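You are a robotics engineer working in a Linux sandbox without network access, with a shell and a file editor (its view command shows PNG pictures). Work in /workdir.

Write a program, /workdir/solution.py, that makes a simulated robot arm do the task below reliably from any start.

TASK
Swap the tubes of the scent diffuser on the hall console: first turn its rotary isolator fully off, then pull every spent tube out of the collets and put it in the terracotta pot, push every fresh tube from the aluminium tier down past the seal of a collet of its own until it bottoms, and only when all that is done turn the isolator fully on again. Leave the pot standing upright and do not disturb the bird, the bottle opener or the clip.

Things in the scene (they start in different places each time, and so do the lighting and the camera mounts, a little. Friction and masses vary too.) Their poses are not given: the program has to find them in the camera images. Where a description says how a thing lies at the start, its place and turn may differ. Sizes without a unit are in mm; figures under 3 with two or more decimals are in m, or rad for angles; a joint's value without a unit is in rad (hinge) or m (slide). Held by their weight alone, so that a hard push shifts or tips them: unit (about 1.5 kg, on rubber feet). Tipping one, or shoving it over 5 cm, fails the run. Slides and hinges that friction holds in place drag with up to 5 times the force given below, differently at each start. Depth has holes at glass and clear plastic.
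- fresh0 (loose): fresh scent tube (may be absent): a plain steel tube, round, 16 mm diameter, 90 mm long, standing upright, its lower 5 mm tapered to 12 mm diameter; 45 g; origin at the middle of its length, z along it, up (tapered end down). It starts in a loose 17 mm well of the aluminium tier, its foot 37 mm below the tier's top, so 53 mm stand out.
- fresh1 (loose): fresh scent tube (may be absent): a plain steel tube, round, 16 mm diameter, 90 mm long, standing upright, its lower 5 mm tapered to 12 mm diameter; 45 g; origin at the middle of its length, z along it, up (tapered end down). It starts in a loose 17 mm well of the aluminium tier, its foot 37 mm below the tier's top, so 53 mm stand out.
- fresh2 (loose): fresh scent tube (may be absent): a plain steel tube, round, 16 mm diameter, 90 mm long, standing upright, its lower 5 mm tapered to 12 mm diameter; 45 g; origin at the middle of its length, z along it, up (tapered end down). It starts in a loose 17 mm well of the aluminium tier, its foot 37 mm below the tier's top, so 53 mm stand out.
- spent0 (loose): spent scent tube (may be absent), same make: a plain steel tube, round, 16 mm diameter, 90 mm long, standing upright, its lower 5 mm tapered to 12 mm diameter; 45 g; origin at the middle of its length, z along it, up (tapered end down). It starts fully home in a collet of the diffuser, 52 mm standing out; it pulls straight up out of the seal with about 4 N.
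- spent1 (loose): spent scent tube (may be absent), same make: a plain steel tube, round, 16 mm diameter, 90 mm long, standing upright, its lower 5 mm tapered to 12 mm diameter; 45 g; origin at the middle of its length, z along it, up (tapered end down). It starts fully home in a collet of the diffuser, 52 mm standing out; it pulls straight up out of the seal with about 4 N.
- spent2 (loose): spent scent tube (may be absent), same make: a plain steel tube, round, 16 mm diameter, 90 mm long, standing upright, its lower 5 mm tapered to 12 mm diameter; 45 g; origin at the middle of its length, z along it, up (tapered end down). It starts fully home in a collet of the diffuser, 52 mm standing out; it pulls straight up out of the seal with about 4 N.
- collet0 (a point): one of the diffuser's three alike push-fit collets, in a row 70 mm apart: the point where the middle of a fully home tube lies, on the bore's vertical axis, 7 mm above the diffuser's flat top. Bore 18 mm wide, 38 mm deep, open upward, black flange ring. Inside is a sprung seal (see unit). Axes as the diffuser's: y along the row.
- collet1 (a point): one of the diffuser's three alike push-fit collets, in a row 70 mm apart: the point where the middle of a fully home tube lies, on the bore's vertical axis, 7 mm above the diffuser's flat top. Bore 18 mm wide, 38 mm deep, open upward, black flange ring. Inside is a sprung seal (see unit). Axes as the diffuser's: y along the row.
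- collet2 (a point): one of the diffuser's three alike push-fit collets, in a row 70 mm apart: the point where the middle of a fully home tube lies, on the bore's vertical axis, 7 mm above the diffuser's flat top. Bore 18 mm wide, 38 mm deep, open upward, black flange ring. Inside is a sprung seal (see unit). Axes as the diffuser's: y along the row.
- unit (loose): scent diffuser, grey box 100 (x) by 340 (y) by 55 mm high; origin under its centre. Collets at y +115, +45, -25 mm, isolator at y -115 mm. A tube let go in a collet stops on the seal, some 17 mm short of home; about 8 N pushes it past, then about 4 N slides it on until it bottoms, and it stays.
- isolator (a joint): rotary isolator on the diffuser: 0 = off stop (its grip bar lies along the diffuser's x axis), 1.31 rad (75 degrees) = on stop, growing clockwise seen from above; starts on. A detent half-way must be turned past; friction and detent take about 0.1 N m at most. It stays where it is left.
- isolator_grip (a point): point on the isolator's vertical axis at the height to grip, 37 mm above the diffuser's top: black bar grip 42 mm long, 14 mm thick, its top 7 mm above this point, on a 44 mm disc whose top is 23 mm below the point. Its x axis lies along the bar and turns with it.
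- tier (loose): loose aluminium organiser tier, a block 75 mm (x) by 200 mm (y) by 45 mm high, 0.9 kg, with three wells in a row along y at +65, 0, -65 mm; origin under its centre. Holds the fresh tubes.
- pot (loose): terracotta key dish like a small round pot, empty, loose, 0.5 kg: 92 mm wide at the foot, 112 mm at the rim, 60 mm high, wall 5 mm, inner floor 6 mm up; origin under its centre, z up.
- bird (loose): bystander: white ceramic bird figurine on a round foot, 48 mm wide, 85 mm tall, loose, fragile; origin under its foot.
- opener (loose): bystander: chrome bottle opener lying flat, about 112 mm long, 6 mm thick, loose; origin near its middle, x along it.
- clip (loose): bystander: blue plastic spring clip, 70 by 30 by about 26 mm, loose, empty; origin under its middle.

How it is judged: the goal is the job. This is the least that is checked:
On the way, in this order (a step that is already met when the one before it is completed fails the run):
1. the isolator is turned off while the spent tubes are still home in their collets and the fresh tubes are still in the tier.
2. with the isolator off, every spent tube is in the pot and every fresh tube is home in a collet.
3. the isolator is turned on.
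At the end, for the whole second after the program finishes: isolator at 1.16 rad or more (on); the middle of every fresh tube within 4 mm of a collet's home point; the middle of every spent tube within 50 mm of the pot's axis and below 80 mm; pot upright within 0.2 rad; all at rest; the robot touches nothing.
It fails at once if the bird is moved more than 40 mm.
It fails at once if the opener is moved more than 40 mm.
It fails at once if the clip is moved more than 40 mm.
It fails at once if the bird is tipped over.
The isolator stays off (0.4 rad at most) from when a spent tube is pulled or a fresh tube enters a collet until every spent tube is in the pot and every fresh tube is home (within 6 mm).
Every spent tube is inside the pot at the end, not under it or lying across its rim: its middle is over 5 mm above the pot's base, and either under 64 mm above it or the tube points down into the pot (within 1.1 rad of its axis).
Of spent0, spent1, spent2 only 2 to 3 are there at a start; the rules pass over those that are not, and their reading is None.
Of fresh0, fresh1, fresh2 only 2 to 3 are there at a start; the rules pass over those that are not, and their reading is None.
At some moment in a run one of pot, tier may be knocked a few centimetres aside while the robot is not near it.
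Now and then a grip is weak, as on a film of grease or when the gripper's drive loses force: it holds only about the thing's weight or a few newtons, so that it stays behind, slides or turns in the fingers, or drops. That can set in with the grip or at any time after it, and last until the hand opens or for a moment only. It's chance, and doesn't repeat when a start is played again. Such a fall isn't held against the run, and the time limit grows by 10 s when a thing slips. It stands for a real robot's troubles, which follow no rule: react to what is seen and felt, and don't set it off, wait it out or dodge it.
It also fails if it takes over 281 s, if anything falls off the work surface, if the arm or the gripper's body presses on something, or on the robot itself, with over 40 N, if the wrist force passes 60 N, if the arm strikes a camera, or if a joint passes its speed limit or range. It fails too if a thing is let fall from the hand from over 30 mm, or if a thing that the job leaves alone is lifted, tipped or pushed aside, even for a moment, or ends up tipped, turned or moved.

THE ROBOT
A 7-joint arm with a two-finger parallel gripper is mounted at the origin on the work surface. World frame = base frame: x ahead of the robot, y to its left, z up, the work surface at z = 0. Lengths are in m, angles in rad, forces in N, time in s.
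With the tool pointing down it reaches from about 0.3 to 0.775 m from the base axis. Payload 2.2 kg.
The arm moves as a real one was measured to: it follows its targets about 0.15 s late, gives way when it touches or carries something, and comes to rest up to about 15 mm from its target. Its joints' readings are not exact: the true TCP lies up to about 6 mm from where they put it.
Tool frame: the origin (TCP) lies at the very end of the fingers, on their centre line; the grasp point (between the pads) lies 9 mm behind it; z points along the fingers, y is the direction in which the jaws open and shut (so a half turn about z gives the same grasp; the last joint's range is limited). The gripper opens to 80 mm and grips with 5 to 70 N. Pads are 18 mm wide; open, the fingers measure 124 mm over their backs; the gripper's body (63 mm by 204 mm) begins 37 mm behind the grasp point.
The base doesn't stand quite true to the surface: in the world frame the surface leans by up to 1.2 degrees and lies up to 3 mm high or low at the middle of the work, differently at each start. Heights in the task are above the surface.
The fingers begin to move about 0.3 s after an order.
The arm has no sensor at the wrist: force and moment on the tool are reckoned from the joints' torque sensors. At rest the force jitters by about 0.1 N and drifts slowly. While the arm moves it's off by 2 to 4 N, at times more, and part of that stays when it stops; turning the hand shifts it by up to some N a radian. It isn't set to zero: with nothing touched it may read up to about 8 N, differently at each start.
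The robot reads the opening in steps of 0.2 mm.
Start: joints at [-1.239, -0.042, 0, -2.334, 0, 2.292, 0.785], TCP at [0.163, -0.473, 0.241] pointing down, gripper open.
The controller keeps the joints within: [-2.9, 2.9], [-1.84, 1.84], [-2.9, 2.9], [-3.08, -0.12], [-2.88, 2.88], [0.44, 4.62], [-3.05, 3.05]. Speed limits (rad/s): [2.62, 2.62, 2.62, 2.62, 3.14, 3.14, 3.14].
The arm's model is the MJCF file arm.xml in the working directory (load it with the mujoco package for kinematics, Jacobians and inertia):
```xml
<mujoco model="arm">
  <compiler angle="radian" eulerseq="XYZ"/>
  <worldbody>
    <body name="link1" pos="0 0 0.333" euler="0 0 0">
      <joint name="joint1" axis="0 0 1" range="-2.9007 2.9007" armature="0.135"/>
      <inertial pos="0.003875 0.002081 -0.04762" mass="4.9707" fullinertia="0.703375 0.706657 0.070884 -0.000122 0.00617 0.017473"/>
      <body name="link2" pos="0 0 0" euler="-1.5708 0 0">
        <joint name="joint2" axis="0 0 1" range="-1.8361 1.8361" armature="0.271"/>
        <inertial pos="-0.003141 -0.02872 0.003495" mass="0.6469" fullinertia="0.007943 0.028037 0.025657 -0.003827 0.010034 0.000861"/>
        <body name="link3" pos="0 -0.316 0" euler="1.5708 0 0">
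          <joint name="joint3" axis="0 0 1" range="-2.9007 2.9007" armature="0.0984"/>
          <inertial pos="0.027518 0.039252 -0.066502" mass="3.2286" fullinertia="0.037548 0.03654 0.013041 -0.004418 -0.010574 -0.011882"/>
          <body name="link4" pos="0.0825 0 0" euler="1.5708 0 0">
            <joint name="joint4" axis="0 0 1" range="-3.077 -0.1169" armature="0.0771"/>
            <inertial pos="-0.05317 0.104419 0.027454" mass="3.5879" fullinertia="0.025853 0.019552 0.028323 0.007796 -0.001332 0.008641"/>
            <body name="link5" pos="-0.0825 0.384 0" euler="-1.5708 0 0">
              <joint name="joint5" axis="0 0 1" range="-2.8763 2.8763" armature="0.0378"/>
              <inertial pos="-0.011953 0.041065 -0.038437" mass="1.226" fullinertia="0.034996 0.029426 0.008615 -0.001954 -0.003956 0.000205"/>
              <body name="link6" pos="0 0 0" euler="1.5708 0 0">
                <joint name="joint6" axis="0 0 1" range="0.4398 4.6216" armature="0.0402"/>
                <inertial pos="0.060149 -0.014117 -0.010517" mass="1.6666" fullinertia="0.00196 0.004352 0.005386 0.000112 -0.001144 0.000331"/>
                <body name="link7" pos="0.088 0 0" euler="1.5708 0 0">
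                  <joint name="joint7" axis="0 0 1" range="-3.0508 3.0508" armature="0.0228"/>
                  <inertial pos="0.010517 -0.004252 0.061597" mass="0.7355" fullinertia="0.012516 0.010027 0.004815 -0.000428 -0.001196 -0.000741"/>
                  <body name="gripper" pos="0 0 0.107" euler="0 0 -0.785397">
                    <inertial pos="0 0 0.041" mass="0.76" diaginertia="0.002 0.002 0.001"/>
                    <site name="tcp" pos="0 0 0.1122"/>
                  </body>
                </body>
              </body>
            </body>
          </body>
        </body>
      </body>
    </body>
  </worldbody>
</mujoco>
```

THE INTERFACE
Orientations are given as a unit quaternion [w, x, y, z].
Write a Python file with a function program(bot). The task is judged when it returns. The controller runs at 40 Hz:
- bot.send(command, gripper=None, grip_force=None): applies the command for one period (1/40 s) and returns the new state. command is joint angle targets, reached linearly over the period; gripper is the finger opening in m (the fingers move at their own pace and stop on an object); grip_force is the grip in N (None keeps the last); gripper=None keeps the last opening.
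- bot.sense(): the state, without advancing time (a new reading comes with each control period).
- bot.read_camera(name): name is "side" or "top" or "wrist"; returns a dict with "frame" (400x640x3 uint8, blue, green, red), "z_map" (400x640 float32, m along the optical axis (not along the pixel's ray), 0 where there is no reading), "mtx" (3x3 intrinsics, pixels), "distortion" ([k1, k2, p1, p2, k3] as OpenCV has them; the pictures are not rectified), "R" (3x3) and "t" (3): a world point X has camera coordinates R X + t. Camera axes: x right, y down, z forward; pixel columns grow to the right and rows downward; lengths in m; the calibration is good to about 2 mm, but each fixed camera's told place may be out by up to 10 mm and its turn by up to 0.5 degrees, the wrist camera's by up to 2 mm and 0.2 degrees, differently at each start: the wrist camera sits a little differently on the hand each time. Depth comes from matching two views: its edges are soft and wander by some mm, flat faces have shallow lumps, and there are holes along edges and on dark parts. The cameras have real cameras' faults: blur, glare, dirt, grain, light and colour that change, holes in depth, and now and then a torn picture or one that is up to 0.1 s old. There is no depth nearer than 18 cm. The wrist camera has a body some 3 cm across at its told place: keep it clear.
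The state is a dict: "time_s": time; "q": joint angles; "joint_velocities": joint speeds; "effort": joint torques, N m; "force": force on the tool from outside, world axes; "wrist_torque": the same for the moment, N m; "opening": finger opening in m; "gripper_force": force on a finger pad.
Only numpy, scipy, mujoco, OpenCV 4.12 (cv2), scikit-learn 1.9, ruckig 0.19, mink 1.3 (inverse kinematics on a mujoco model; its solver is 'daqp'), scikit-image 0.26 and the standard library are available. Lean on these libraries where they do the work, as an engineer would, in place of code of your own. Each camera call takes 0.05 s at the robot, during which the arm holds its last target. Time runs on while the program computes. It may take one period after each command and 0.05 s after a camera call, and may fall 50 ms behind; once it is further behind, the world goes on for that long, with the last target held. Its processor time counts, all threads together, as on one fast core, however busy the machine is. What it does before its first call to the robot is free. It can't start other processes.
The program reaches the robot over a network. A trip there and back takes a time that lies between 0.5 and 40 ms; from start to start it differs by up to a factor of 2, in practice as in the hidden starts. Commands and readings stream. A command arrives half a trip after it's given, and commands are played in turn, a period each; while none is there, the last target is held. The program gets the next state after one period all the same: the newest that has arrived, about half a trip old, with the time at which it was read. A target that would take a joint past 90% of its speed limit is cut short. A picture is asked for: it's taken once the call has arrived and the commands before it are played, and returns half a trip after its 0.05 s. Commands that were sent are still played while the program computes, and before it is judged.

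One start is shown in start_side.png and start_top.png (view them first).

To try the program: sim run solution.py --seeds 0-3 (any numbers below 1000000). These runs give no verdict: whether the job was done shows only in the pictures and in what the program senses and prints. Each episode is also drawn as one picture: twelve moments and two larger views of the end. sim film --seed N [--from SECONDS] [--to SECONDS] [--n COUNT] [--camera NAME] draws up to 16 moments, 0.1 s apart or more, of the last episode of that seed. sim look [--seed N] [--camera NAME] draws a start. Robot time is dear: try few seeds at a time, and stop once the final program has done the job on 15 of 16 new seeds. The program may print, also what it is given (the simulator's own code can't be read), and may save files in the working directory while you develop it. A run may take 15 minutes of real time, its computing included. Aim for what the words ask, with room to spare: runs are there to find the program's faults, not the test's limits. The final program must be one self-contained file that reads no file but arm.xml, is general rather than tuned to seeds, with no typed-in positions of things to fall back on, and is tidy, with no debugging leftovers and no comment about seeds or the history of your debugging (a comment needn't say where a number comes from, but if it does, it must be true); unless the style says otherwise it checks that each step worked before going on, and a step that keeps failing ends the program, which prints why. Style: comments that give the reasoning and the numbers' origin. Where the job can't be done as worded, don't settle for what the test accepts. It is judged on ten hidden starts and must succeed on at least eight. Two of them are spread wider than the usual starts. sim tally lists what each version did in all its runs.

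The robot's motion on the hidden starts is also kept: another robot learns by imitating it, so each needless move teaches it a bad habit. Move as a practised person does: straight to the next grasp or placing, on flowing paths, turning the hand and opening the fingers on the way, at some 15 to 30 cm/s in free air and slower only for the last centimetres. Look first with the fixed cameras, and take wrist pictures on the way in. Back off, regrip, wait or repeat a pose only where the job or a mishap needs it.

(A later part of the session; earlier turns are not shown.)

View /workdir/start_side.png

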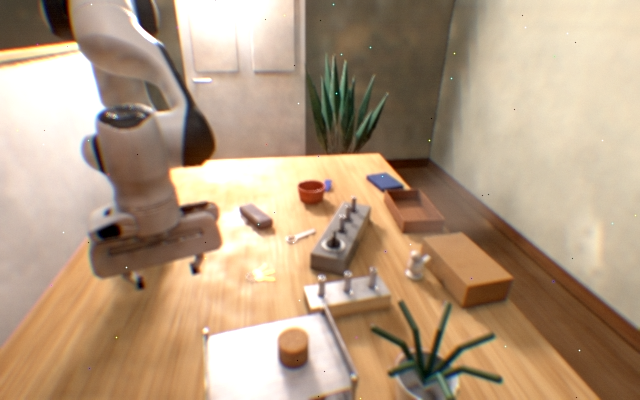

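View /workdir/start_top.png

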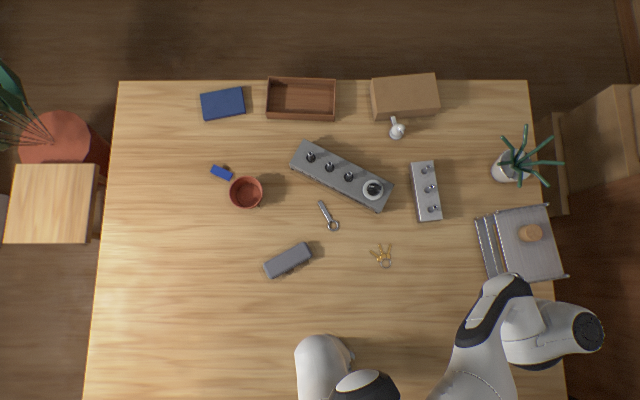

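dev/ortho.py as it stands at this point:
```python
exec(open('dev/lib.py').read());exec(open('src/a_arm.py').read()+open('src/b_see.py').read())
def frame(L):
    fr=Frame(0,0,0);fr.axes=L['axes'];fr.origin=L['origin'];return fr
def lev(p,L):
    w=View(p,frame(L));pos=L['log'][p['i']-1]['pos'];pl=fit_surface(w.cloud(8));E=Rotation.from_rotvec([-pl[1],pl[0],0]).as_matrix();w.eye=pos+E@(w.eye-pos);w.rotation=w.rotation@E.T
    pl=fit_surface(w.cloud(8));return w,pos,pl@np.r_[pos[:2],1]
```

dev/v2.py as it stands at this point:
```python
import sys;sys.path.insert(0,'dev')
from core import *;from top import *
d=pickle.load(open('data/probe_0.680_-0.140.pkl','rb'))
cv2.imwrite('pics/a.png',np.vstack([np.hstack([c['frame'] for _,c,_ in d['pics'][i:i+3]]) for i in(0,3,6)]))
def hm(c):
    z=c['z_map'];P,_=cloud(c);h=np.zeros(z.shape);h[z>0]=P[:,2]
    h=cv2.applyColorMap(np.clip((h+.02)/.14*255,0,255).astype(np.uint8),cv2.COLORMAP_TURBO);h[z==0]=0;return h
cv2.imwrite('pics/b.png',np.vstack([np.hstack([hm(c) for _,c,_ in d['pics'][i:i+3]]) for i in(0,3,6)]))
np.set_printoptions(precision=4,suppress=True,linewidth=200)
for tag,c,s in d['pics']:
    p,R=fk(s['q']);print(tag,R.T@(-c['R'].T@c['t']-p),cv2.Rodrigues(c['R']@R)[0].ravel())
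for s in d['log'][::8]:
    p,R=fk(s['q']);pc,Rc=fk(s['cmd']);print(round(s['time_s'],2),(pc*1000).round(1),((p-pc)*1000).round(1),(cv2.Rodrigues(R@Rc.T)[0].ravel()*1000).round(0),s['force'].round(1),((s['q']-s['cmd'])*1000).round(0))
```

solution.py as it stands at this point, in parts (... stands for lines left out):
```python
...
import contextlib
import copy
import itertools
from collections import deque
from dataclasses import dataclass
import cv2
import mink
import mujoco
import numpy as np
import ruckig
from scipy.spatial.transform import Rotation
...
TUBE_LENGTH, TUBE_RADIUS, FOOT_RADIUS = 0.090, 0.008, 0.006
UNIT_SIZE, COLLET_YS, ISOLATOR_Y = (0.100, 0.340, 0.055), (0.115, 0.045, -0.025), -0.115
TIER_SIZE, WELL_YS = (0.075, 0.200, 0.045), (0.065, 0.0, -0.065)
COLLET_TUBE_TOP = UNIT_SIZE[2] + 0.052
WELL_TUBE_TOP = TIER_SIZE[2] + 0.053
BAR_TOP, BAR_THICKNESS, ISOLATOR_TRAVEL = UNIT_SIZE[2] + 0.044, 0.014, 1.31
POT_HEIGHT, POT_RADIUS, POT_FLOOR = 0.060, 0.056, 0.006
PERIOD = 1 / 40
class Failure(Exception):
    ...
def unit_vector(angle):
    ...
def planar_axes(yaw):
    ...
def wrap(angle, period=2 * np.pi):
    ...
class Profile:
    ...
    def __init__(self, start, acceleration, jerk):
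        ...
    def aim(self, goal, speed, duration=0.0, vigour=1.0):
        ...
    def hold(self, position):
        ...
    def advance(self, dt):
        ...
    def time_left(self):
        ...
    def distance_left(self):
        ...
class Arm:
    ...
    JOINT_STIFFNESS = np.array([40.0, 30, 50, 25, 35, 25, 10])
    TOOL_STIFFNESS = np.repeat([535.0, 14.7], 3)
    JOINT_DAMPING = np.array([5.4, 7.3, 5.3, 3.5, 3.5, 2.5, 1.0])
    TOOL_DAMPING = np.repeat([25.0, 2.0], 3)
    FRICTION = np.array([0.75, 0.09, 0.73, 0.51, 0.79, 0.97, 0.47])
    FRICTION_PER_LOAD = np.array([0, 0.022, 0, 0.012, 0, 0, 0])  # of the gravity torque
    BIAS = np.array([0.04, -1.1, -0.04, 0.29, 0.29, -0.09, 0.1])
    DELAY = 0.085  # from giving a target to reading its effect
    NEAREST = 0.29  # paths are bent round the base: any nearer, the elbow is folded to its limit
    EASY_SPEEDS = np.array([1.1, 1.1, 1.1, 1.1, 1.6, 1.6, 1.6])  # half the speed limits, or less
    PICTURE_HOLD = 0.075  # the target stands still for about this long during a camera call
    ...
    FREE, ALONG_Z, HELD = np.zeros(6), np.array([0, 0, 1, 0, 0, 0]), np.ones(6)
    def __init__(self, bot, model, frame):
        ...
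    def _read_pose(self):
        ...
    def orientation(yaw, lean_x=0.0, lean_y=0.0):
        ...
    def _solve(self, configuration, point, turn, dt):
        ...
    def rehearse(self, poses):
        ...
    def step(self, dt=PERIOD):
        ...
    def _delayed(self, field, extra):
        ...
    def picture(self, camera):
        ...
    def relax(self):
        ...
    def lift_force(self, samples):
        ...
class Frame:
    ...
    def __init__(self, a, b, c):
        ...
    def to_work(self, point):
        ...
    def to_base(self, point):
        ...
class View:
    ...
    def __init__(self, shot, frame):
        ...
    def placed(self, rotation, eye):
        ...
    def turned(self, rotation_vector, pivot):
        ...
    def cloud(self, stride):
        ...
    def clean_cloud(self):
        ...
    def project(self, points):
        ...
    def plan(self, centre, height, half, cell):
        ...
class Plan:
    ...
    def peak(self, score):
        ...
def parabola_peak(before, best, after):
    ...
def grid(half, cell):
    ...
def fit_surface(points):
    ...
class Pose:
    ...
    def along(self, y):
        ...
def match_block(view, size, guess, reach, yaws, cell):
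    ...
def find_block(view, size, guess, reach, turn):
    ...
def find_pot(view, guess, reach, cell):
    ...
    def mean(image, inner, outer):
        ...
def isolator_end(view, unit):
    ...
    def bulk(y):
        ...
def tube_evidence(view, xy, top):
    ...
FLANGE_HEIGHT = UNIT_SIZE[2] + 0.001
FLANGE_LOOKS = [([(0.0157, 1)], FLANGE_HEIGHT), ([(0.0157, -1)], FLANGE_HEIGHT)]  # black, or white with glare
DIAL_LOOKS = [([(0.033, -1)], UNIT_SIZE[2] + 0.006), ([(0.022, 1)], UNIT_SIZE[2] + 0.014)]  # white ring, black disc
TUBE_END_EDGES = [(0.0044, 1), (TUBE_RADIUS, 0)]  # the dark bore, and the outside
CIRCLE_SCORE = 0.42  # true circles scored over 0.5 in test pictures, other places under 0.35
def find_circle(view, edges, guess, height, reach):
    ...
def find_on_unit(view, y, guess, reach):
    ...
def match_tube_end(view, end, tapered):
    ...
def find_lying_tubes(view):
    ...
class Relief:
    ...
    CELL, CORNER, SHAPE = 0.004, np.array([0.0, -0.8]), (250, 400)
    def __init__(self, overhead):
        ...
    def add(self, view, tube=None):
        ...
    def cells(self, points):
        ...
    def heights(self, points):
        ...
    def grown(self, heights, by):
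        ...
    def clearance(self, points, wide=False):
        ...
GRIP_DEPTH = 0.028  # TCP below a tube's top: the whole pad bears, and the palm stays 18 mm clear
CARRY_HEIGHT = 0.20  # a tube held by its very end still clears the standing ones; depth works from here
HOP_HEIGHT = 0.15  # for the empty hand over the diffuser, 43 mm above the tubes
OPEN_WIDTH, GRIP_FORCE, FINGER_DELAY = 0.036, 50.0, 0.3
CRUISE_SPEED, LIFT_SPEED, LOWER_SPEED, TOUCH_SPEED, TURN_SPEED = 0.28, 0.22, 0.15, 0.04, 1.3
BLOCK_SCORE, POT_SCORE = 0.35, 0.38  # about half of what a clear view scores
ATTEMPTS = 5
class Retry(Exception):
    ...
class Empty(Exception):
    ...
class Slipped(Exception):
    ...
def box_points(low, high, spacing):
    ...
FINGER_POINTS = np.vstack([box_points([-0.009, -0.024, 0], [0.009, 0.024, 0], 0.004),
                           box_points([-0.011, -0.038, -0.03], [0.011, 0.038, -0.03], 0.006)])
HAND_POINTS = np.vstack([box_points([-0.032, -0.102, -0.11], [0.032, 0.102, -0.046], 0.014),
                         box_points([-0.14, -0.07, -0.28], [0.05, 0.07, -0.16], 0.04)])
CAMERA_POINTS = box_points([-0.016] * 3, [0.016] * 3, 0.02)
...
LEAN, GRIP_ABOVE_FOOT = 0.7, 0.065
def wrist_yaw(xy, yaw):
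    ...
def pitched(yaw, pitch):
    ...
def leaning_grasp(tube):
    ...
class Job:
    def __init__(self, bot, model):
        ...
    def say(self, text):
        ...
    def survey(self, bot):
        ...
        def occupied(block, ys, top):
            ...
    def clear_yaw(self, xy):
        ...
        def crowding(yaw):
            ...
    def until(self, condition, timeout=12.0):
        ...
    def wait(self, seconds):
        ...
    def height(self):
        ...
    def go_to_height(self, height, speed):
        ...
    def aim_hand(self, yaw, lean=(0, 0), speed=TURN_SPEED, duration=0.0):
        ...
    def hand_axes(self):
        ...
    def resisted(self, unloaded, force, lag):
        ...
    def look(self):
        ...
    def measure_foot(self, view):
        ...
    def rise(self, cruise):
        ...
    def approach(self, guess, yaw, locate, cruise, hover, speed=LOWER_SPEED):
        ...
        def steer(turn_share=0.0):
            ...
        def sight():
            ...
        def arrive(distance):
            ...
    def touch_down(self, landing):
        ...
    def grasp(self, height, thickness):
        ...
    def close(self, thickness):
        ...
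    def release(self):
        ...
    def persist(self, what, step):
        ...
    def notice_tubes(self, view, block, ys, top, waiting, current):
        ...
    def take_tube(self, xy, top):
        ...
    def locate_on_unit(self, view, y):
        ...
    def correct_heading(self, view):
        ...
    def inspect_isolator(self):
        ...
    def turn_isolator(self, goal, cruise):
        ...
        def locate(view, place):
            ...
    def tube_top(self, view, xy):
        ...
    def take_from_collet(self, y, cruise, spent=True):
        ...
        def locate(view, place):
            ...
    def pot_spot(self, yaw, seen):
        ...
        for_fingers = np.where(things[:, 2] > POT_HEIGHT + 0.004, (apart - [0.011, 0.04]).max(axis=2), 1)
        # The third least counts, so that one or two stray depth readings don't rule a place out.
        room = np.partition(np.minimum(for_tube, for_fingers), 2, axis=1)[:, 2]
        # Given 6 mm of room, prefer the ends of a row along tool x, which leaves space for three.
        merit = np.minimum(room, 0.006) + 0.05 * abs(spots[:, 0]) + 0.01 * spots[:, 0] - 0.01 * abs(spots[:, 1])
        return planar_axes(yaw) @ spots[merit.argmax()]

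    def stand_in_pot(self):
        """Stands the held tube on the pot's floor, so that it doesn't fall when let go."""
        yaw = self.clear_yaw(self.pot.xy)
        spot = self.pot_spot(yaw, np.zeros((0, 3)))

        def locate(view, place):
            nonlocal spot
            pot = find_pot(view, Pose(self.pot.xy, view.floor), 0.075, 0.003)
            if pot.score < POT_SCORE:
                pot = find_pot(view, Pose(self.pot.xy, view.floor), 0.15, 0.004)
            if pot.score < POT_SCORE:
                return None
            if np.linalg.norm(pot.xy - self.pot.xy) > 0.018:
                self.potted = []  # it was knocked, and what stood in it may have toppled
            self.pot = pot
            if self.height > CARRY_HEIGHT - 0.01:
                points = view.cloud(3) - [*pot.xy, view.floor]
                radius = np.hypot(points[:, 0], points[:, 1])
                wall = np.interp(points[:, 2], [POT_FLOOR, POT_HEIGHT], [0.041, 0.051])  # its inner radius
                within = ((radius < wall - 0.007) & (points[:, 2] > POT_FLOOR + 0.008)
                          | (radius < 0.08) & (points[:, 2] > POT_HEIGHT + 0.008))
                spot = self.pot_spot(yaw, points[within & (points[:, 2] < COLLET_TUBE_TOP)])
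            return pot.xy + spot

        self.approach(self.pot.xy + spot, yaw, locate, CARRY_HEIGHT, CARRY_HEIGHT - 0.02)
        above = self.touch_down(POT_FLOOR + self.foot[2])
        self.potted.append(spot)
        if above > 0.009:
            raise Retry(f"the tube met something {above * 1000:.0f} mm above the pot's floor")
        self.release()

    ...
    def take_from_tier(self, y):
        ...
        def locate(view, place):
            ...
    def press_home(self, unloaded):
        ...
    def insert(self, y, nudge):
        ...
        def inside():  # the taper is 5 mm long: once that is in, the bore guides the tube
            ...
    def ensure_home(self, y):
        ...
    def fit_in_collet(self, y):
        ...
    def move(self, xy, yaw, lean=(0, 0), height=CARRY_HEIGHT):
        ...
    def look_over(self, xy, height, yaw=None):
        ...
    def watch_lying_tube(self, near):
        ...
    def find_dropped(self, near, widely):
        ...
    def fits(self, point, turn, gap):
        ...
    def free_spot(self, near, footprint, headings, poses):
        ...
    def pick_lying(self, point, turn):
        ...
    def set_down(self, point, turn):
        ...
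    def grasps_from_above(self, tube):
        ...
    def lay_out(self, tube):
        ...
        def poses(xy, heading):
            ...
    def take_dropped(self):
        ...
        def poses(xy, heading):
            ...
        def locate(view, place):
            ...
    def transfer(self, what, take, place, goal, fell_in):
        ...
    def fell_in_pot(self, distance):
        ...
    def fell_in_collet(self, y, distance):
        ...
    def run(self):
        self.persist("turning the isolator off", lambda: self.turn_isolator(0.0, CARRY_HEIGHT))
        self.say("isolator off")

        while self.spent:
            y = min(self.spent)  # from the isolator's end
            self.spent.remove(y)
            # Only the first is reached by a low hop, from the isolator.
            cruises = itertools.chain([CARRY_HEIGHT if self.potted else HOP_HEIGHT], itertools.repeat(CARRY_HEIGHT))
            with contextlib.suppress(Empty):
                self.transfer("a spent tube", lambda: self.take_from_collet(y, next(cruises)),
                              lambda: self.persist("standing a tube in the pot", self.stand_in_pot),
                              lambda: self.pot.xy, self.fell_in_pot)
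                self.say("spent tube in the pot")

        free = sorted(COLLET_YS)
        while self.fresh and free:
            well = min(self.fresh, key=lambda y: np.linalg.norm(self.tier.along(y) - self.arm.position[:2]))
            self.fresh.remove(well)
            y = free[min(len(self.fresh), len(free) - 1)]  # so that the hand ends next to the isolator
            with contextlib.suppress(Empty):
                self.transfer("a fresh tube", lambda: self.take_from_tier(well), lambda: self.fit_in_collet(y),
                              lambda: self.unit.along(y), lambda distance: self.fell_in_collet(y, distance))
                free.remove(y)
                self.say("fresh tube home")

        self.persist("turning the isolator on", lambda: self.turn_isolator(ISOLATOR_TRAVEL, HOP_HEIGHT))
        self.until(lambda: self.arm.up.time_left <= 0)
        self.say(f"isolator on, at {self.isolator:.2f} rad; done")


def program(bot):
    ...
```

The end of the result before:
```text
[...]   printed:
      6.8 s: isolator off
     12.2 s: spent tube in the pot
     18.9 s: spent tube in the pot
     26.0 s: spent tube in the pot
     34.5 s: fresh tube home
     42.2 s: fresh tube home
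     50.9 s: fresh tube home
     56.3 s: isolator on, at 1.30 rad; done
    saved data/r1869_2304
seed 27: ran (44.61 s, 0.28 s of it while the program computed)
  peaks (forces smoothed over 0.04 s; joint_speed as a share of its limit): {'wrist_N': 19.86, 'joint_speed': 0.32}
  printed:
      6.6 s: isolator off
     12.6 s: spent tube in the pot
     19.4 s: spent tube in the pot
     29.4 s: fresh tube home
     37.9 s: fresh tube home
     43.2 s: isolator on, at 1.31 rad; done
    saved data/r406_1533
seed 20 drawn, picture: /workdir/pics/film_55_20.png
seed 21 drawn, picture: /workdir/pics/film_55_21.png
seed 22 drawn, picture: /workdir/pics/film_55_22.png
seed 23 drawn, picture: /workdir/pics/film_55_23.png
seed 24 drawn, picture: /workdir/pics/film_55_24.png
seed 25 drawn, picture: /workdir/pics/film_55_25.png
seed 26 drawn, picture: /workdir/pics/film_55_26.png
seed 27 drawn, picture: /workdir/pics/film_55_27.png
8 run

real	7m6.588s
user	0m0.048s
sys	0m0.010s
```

```bash
cd /workdir; cat >> dev/lib.py <<'E'
def ends(files,name):
    ims=[]
    for f in files:
        im=cv2.imread(f)[675:];ims.append(np.hstack([cv2.resize(im[:,:600],(427,320)),cv2.resize(im[110:350,740:1060],(427,320))]));cv2.putText(ims[-1],f.split('_')[-1],(5,20),0,.7,(0,255,255),2)
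    sheet(ims,2,name)
E
python - <<'E'
exec(open('dev/lib.py').read())
ends(sorted(glob.glob('pics/film_55_*')),'pics/a.png')
L,P=load('data/r4331_1904');show(L,8.7,9.25,3);show(L,11.2,11.75,3)
L,P=load('data/r4116_1497');show(L,23.4,25.4,3)
sheet([p['frame'][50:350,150:550] for p in P if 'stand_in_pot' in p['tag']],4,'pics/b.png',1.1)
print([(round(L['log'][p['i']]['time_s'],1),L['log'][p['i']]['foot']*1000,L['log'][p['i']+2]['ref']*1000) for p in P if 'stand_in_pot' in p['tag']])
L,P=load('data/r1009_3727');show(L,59.3,60.6,3);print([p['skew']*1000 for p in P[3:8]])
E
```

View /workdir/pics/a.png

View /workdir/pics/b.png

```text
8.71 grasp/close  [559.7 -26.   77.6] [1.  0.3 0.3] [-0.2 -3.1  2.1] Mz 0.16 yaw -0.055 -0.056 op 15.0 50
8.78 approach/rise [559.9 -25.5  77.7] [ 0.8 -0.2  0.3] [ 0.3 -5.3  1. ] Mz 0.28 yaw -0.054 -0.056 op 15.0 50
8.86 approach/rise [559.9 -25.7  77.7] [ 0.8 -0.   0.3] [-0.1 -4.7  1.3] Mz 0.25 yaw -0.054 -0.056 op 15.0 50
8.93 approach/rise [560.  -25.6  77.8] [ 0.5 -0.1  0.4] [-1.  -4.9 -0.9] Mz 0.18 yaw -0.054 -0.056 op 15.6 9
9.01 approach/rise [560.7 -25.3  79.3] [-0.7 -0.2  0.5] [ 0.1 -5.3  0. ] Mz 0.28 yaw -0.054 -0.056 op 15.8 6
9.08 approach/rise [562.6 -25.5  84.7] [-2.8  0.  -0.1] [ 0.9 -3.3 -2.2] Mz 0.23 yaw -0.054 -0.056 op 15.8 6
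9.16 approach/rise [563.9 -26.   94.3] [-4.1  0.4 -1. ] [-0.3 -4.4 -1.8] Mz 0.13 yaw -0.054 -0.056 op 15.6 6
9.23 approach/rise [564.  -26.6 107.7] [-4.1  1.  -1.9] [ 0.7 -5.8 -1.3] Mz 0.31 yaw -0.055 -0.056 op 7.6 0
11.20 grasp/close  [560.3 -25.3  78.3] [ 0.4 -0.4 -0.4] [-0.8 -5.   3.2] Mz 0.17 yaw -0.054 -0.056 op 15.0 50
11.28 approach/rise [560.3 -25.3  78.3] [ 0.4 -0.4 -0.4] [-1.  -5.   3.2] Mz 0.15 yaw -0.054 -0.056 op 15.0 50
11.35 approach/rise [560.3 -25.3  78.3] [ 0.3 -0.3 -0.3] [-0.5 -4.8  0.5] Mz 0.18 yaw -0.054 -0.056 op 15.2 35
11.43 approach/rise [560.6 -25.3  78.8] [-0.2 -0.   0.2] [-0.5 -5.5 -2.8] Mz 0.23 yaw -0.054 -0.056 op 15.4 25
11.50 approach/rise [561.6 -25.4  81.6] [-1.2  0.1  1. ] [ 0.4 -4.7 -2.8] Mz 0.28 yaw -0.055 -0.056 op 15.4 24
11.57 approach/rise [562.6 -25.7  88.7] [-2.3  0.4  1.3] [-0.4 -3.4 -2.7] Mz 0.12 yaw -0.055 -0.056 op 15.2 24
11.65 approach/rise [563.3 -26.2 100.3] [-2.9  0.9  0.9] [-0.7 -3.8 -3.5] Mz 0.12 yaw -0.056 -0.056 op 13.8 24
11.72 take_from_collet/approach [563.4 -26.8 116. ] [-3.1  1.5 -0.3] [ 2.  -6.1 -1.6] Mz 0.44 yaw -0.056 -0.056 op 3.1 0
23.42 stand_in_pot/approach [544.3  77.  189.8] [-0.8 -0.6 -2.1] [-3.9  4.9  0.2] Mz -0.17 yaw 0.126 0.129 op 15.0 50
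23.49 stand_in_pot/approach [538.1  66.8 193.7] [-1.8 -0.3 -0.8] [-3.2  3.6  0.4] Mz -0.07 yaw 0.126 0.129 op 15.0 50
23.57 stand_in_pot/approach [528.1  53.  194.5] [-1.6 -0.2  0.5] [-2.6  4.8 -0.7] Mz -0.42 yaw 0.126 0.129 op 15.0 50
23.64 stand_in_pot/approach [516.   37.3 194.2] [-1.2 -0.8  1. ] [-3.2  2.7 -3.5] Mz -0.09 yaw 0.126 0.129 op 15.0 50
23.72 stand_in_pot/approach [503.1  21.2 194.6] [-0.6 -1.7  0.6] [-2.3  3.   0.1] Mz -0.18 yaw 0.128 0.129 op 15.0 50
23.79 stand_in_pot/approach [490.2   5.  195.5] [ 0.1 -2.5 -0.3] [-2.4  3.4 -1.1] Mz -0.27 yaw 0.128 0.129 op 15.0 50
23.87 stand_in_pot/approach [477.3 -12.  196.3] [ 0.7 -2.5 -1.1] [-4.7  3.8 -1.1] Mz -0.12 yaw 0.128 0.129 op 15.0 50
23.94 stand_in_pot/approach [464.5 -29.7 196.6] [ 1.2 -1.9 -1.3] [-3.   2.1 -1. ] Mz -0.04 yaw 0.128 0.129 op 15.0 50
24.18 stand_in_pot/approach [437.3 -68.1 195.6] [-3.5 -7.8 -0.3] [-3.2  1.9 -2.6] Mz 0.07 yaw 0.128 0.129 op 15.0 50
24.26 stand_in_pot/approach [415.1 -98.6 195.1] [ 2.4 -1.2  0.1] [-6.   0.2 -0.5] Mz 0.06 yaw 0.130 0.129 op 15.0 50
24.33 stand_in_pot/approach [ 409.3 -107.9  194.8] [ 1.8 -3.   0.3] [-5.2  3.8 -1.3] Mz -0.31 yaw 0.131 0.129 op 15.0 50
24.41 stand_in_pot/approach [ 406.9 -115.1  193.6] [ 2.1 -2.7  0.6] [-3.3  3.4 -1.8] Mz -0.44 yaw 0.132 0.129 op 15.0 50
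24.48 stand_in_pot/approach [ 407.3 -120.4  189.4] [ 3.5 -0.7  1.2] [-3.2  2.1  0.8] Mz -0.19 yaw 0.132 0.129 op 15.0 50
24.64 stand_in_pot/touch_down [ 411.6 -123.5  181.4] [ 6.9  1.1 -2.8] [-3.8  1.8  0.4] Mz 0.04 yaw 0.131 0.129 op 15.0 50
24.72 stand_in_pot/touch_down [ 426.2 -125.4  157.4] [1.2 2.1 3.5] [-10.2   6.8  42.8] Mz -0.13 yaw 0.130 0.129 op 15.0 50
24.79 stand_in_pot/touch_down [ 435.6 -126.6  153.4] [-4.7  2.3 -3.7] [-1.1  2.6 13.1] Mz 0.05 yaw 0.132 0.129 op 15.0 50
24.87 approach/rise [ 441.5 -127.8  151.3] [ -9.8   2.5 -12.9] [ 2.1  3.5 19.7] Mz -0.22 yaw 0.133 0.129 op 15.0 50
24.94 approach/rise [ 443.  -126.8  145.7] [-11.2   1.4 -18.5] [-4.2  2.4  4.8] Mz 0.15 yaw 0.135 0.129 op 15.0 50
25.02 approach/rise [ 436.4 -124.6  130.1] [ -3.9  -1.1 -13.1] [1.1 4.4 4.7] Mz -0.16 yaw 0.134 0.129 op 15.0 50
25.09 approach/rise [ 434.7 -123.6  117.5] [-0.2 -2.6 -8.2] [-5.5  3.   3.3] Mz -0.07 yaw 0.134 0.129 op 15.0 50
25.17 approach/rise [ 434.2 -124.2  111.2] [ 2.7 -2.5 -5.8] [-6.6  5.6 10.2] Mz -0.03 yaw 0.132 0.129 op 15.0 50
25.24 approach/rise [ 435.5 -125.2  113.4] [ 2.3 -1.9 -8. ] [-6.7  2.9  0.5] Mz 0.16 yaw 0.131 0.129 op 15.0 50
25.32 approach/rise [ 435.2 -126.6  115.6] [ 2.7 -0.6 -6.2] [-4.6  3.4 -1.3] Mz -0.16 yaw 0.129 0.129 op 15.0 50
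25.39 approach/rise [ 434.8 -127.9  120. ] [ 3.1  0.7 -2.7] [-5.1  2.4 -3.5] Mz 0.03 yaw 0.126 0.129 op 15.0 50
[(10.8, array([-0.8, -0.5, 63. ]), array([500.1, -87.7, 195.9])), (11.1, array([-0.8, -0.3, 63. ]), array([ 461.9, -106.9,  195.9])), (11.4, array([-0.9, -0.5, 63. ]), array([ 451.5, -131. ,  195. ])), (11.8, array([-0.8, -0.5, 63. ]), array([ 448.4, -123.5,  148.2])), (17.3, array([-1.3, -0.2, 62.8]), array([ 420.4, -105.3,  195.6])), (17.5, array([-1.3,  0. , 62.8]), array([ 399.5, -119.3,  195.4])), (17.6, array([-1.6,  0. , 62.8]), array([ 398.8, -119.3,  194.5])), (18.0, array([-1.5, -0.1, 62.8]), array([ 413.4, -125.8,  145.5])), (24.1, array([-1.4, -0.3, 62.6]), array([ 413.8, -105.8,  195.2])), (24.2, array([-1.7, -0.7, 62.6]), array([ 410.6, -112.2,  195.1])), (24.6, array([-1.7, -0.7, 62.6]), array([ 431.1, -124.5,  148.2])), (25.8, array([-1.7, -0.7, 81. ]), array([ 415.8, -128.7,  195. ])), (26.2, array([-1.7, -0.7, 81. ]), array([ 399.7, -140.5,  145.9]))]
59.30 turn_isolator [ 663.9 -152.5   78.8] [-0.3 -0.9 -0.1] [  2.7  -3.8 -10.7] Mz -0.66 yaw -1.117 -1.230 op 13.6 50
59.38 turn_isolator [ 663.9 -152.5   78.9] [-0.3 -0.9 -0.1] [  2.5  -2.7 -10.4] Mz -0.57 yaw -1.187 -1.275 op 13.6 50
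59.45 turn_isolator [ 663.9 -152.4   78.8] [-0.3 -1.  -0.1] [  1.6  -3.3 -12. ] Mz -0.62 yaw -1.245 -1.304 op 13.6 50
59.52 turn_isolator [ 663.9 -152.5   78.8] [-0.3 -1.  -0.1] [ 3.1 -2.6 -7. ] Mz 0.28 yaw -1.283 -1.317 op 13.8 50
59.60 turn_isolator [ 663.9 -152.5   78.8] [-0.3 -0.9 -0. ] [-0.1 -4.5 -6.1] Mz -0.09 yaw -1.296 -1.320 op 13.8 51
59.67 turn_isolator [ 664.  -152.5   78.7] [-0.3 -0.9  0. ] [-1.8 -3.7 -4.6] Mz -0.06 yaw -1.296 -1.320 op 13.8 51
59.75 turn_isolator [ 664.  -152.5   78.7] [-0.4 -1.   0. ] [-0.6 -3.9 -5.4] Mz -0.06 yaw -1.293 -1.320 op 13.8 50
59.83 turn_isolator/release [ 664.  -152.5   78.7] [-0.4 -1.   0.1] [-0.6 -3.7 -4.6] Mz -0.09 yaw -1.291 -1.319 op 13.8 50
59.90 turn_isolator/release [ 664.  -152.4   78.7] [-0.4 -0.9  0.1] [-2.  -4.  -4.3] Mz -0.06 yaw -1.291 -1.313 op 13.8 50
59.98 turn_isolator/release [ 664.1 -152.4   78.7] [-0.2 -0.4  0. ] [-3.1 -2.8 -4. ] Mz -0.08 yaw -1.289 -1.302 op 13.8 50
60.05 turn_isolator/release [ 664.1 -152.5   78.7] [-0.1  0.   0. ] [-2.2 -2.4 -3.7] Mz -0.07 yaw -1.285 -1.294 op 13.8 50
60.12 turn_isolator/release [ 664.1 -152.4   78.7] [-0.1 -0.   0. ] [-0.7 -3.9 -7.8] Mz -0.71 yaw -1.278 -1.292 op 15.4 0
60.20 turn_isolator/release [ 664.  -152.8   78.6] [-0.   0.3  0.1] [-0.8 -4.8 -6.2] Mz -0.82 yaw -1.278 -1.292 op 21.4 0
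60.27 turn_isolator/inspect_isolator [ 663.9 -153.2   78.6] [0.1 0.7 0.1] [-0.8 -3.6 -5.7] Mz -0.60 yaw -1.279 -1.292 op 28.7 0
60.35 turn_isolator/inspect_isolator [ 663.9 -153.1   78.6] [0.1 0.7 0.1] [-0.5 -3.7 -6.2] Mz -0.64 yaw -1.282 -1.292 op 34.3 0
60.42 turn_isolator/inspect_isolator [ 664.2 -153.    79.1] [-0.2  0.5  0.6] [-1.5 -3.4 -7.6] Mz -0.64 yaw -1.289 -1.292 op 35.7 0
60.50 turn_isolator/inspect_isolator [ 665.3 -152.8   82.3] [-1.3  0.3  1. ] [-2.2 -4.6 -8.1] Mz -0.92 yaw -1.294 -1.292 op 35.9 0
60.58 turn_isolator/inspect_isolator [ 666.4 -152.6   89.6] [-2.4  0.1  1. ] [ -1.7  -2.5 -11.1] Mz -0.58 yaw -1.295 -1.292 op 36.1 0
[array([0., 0., 0.]), array([ 18.6,   0. , -38.1]), array([ 19.5,   1.1, -11.3]), array([ 19.6,   1.8, -11.3]), array([ 18.3,   2.9, -11.3])]
```

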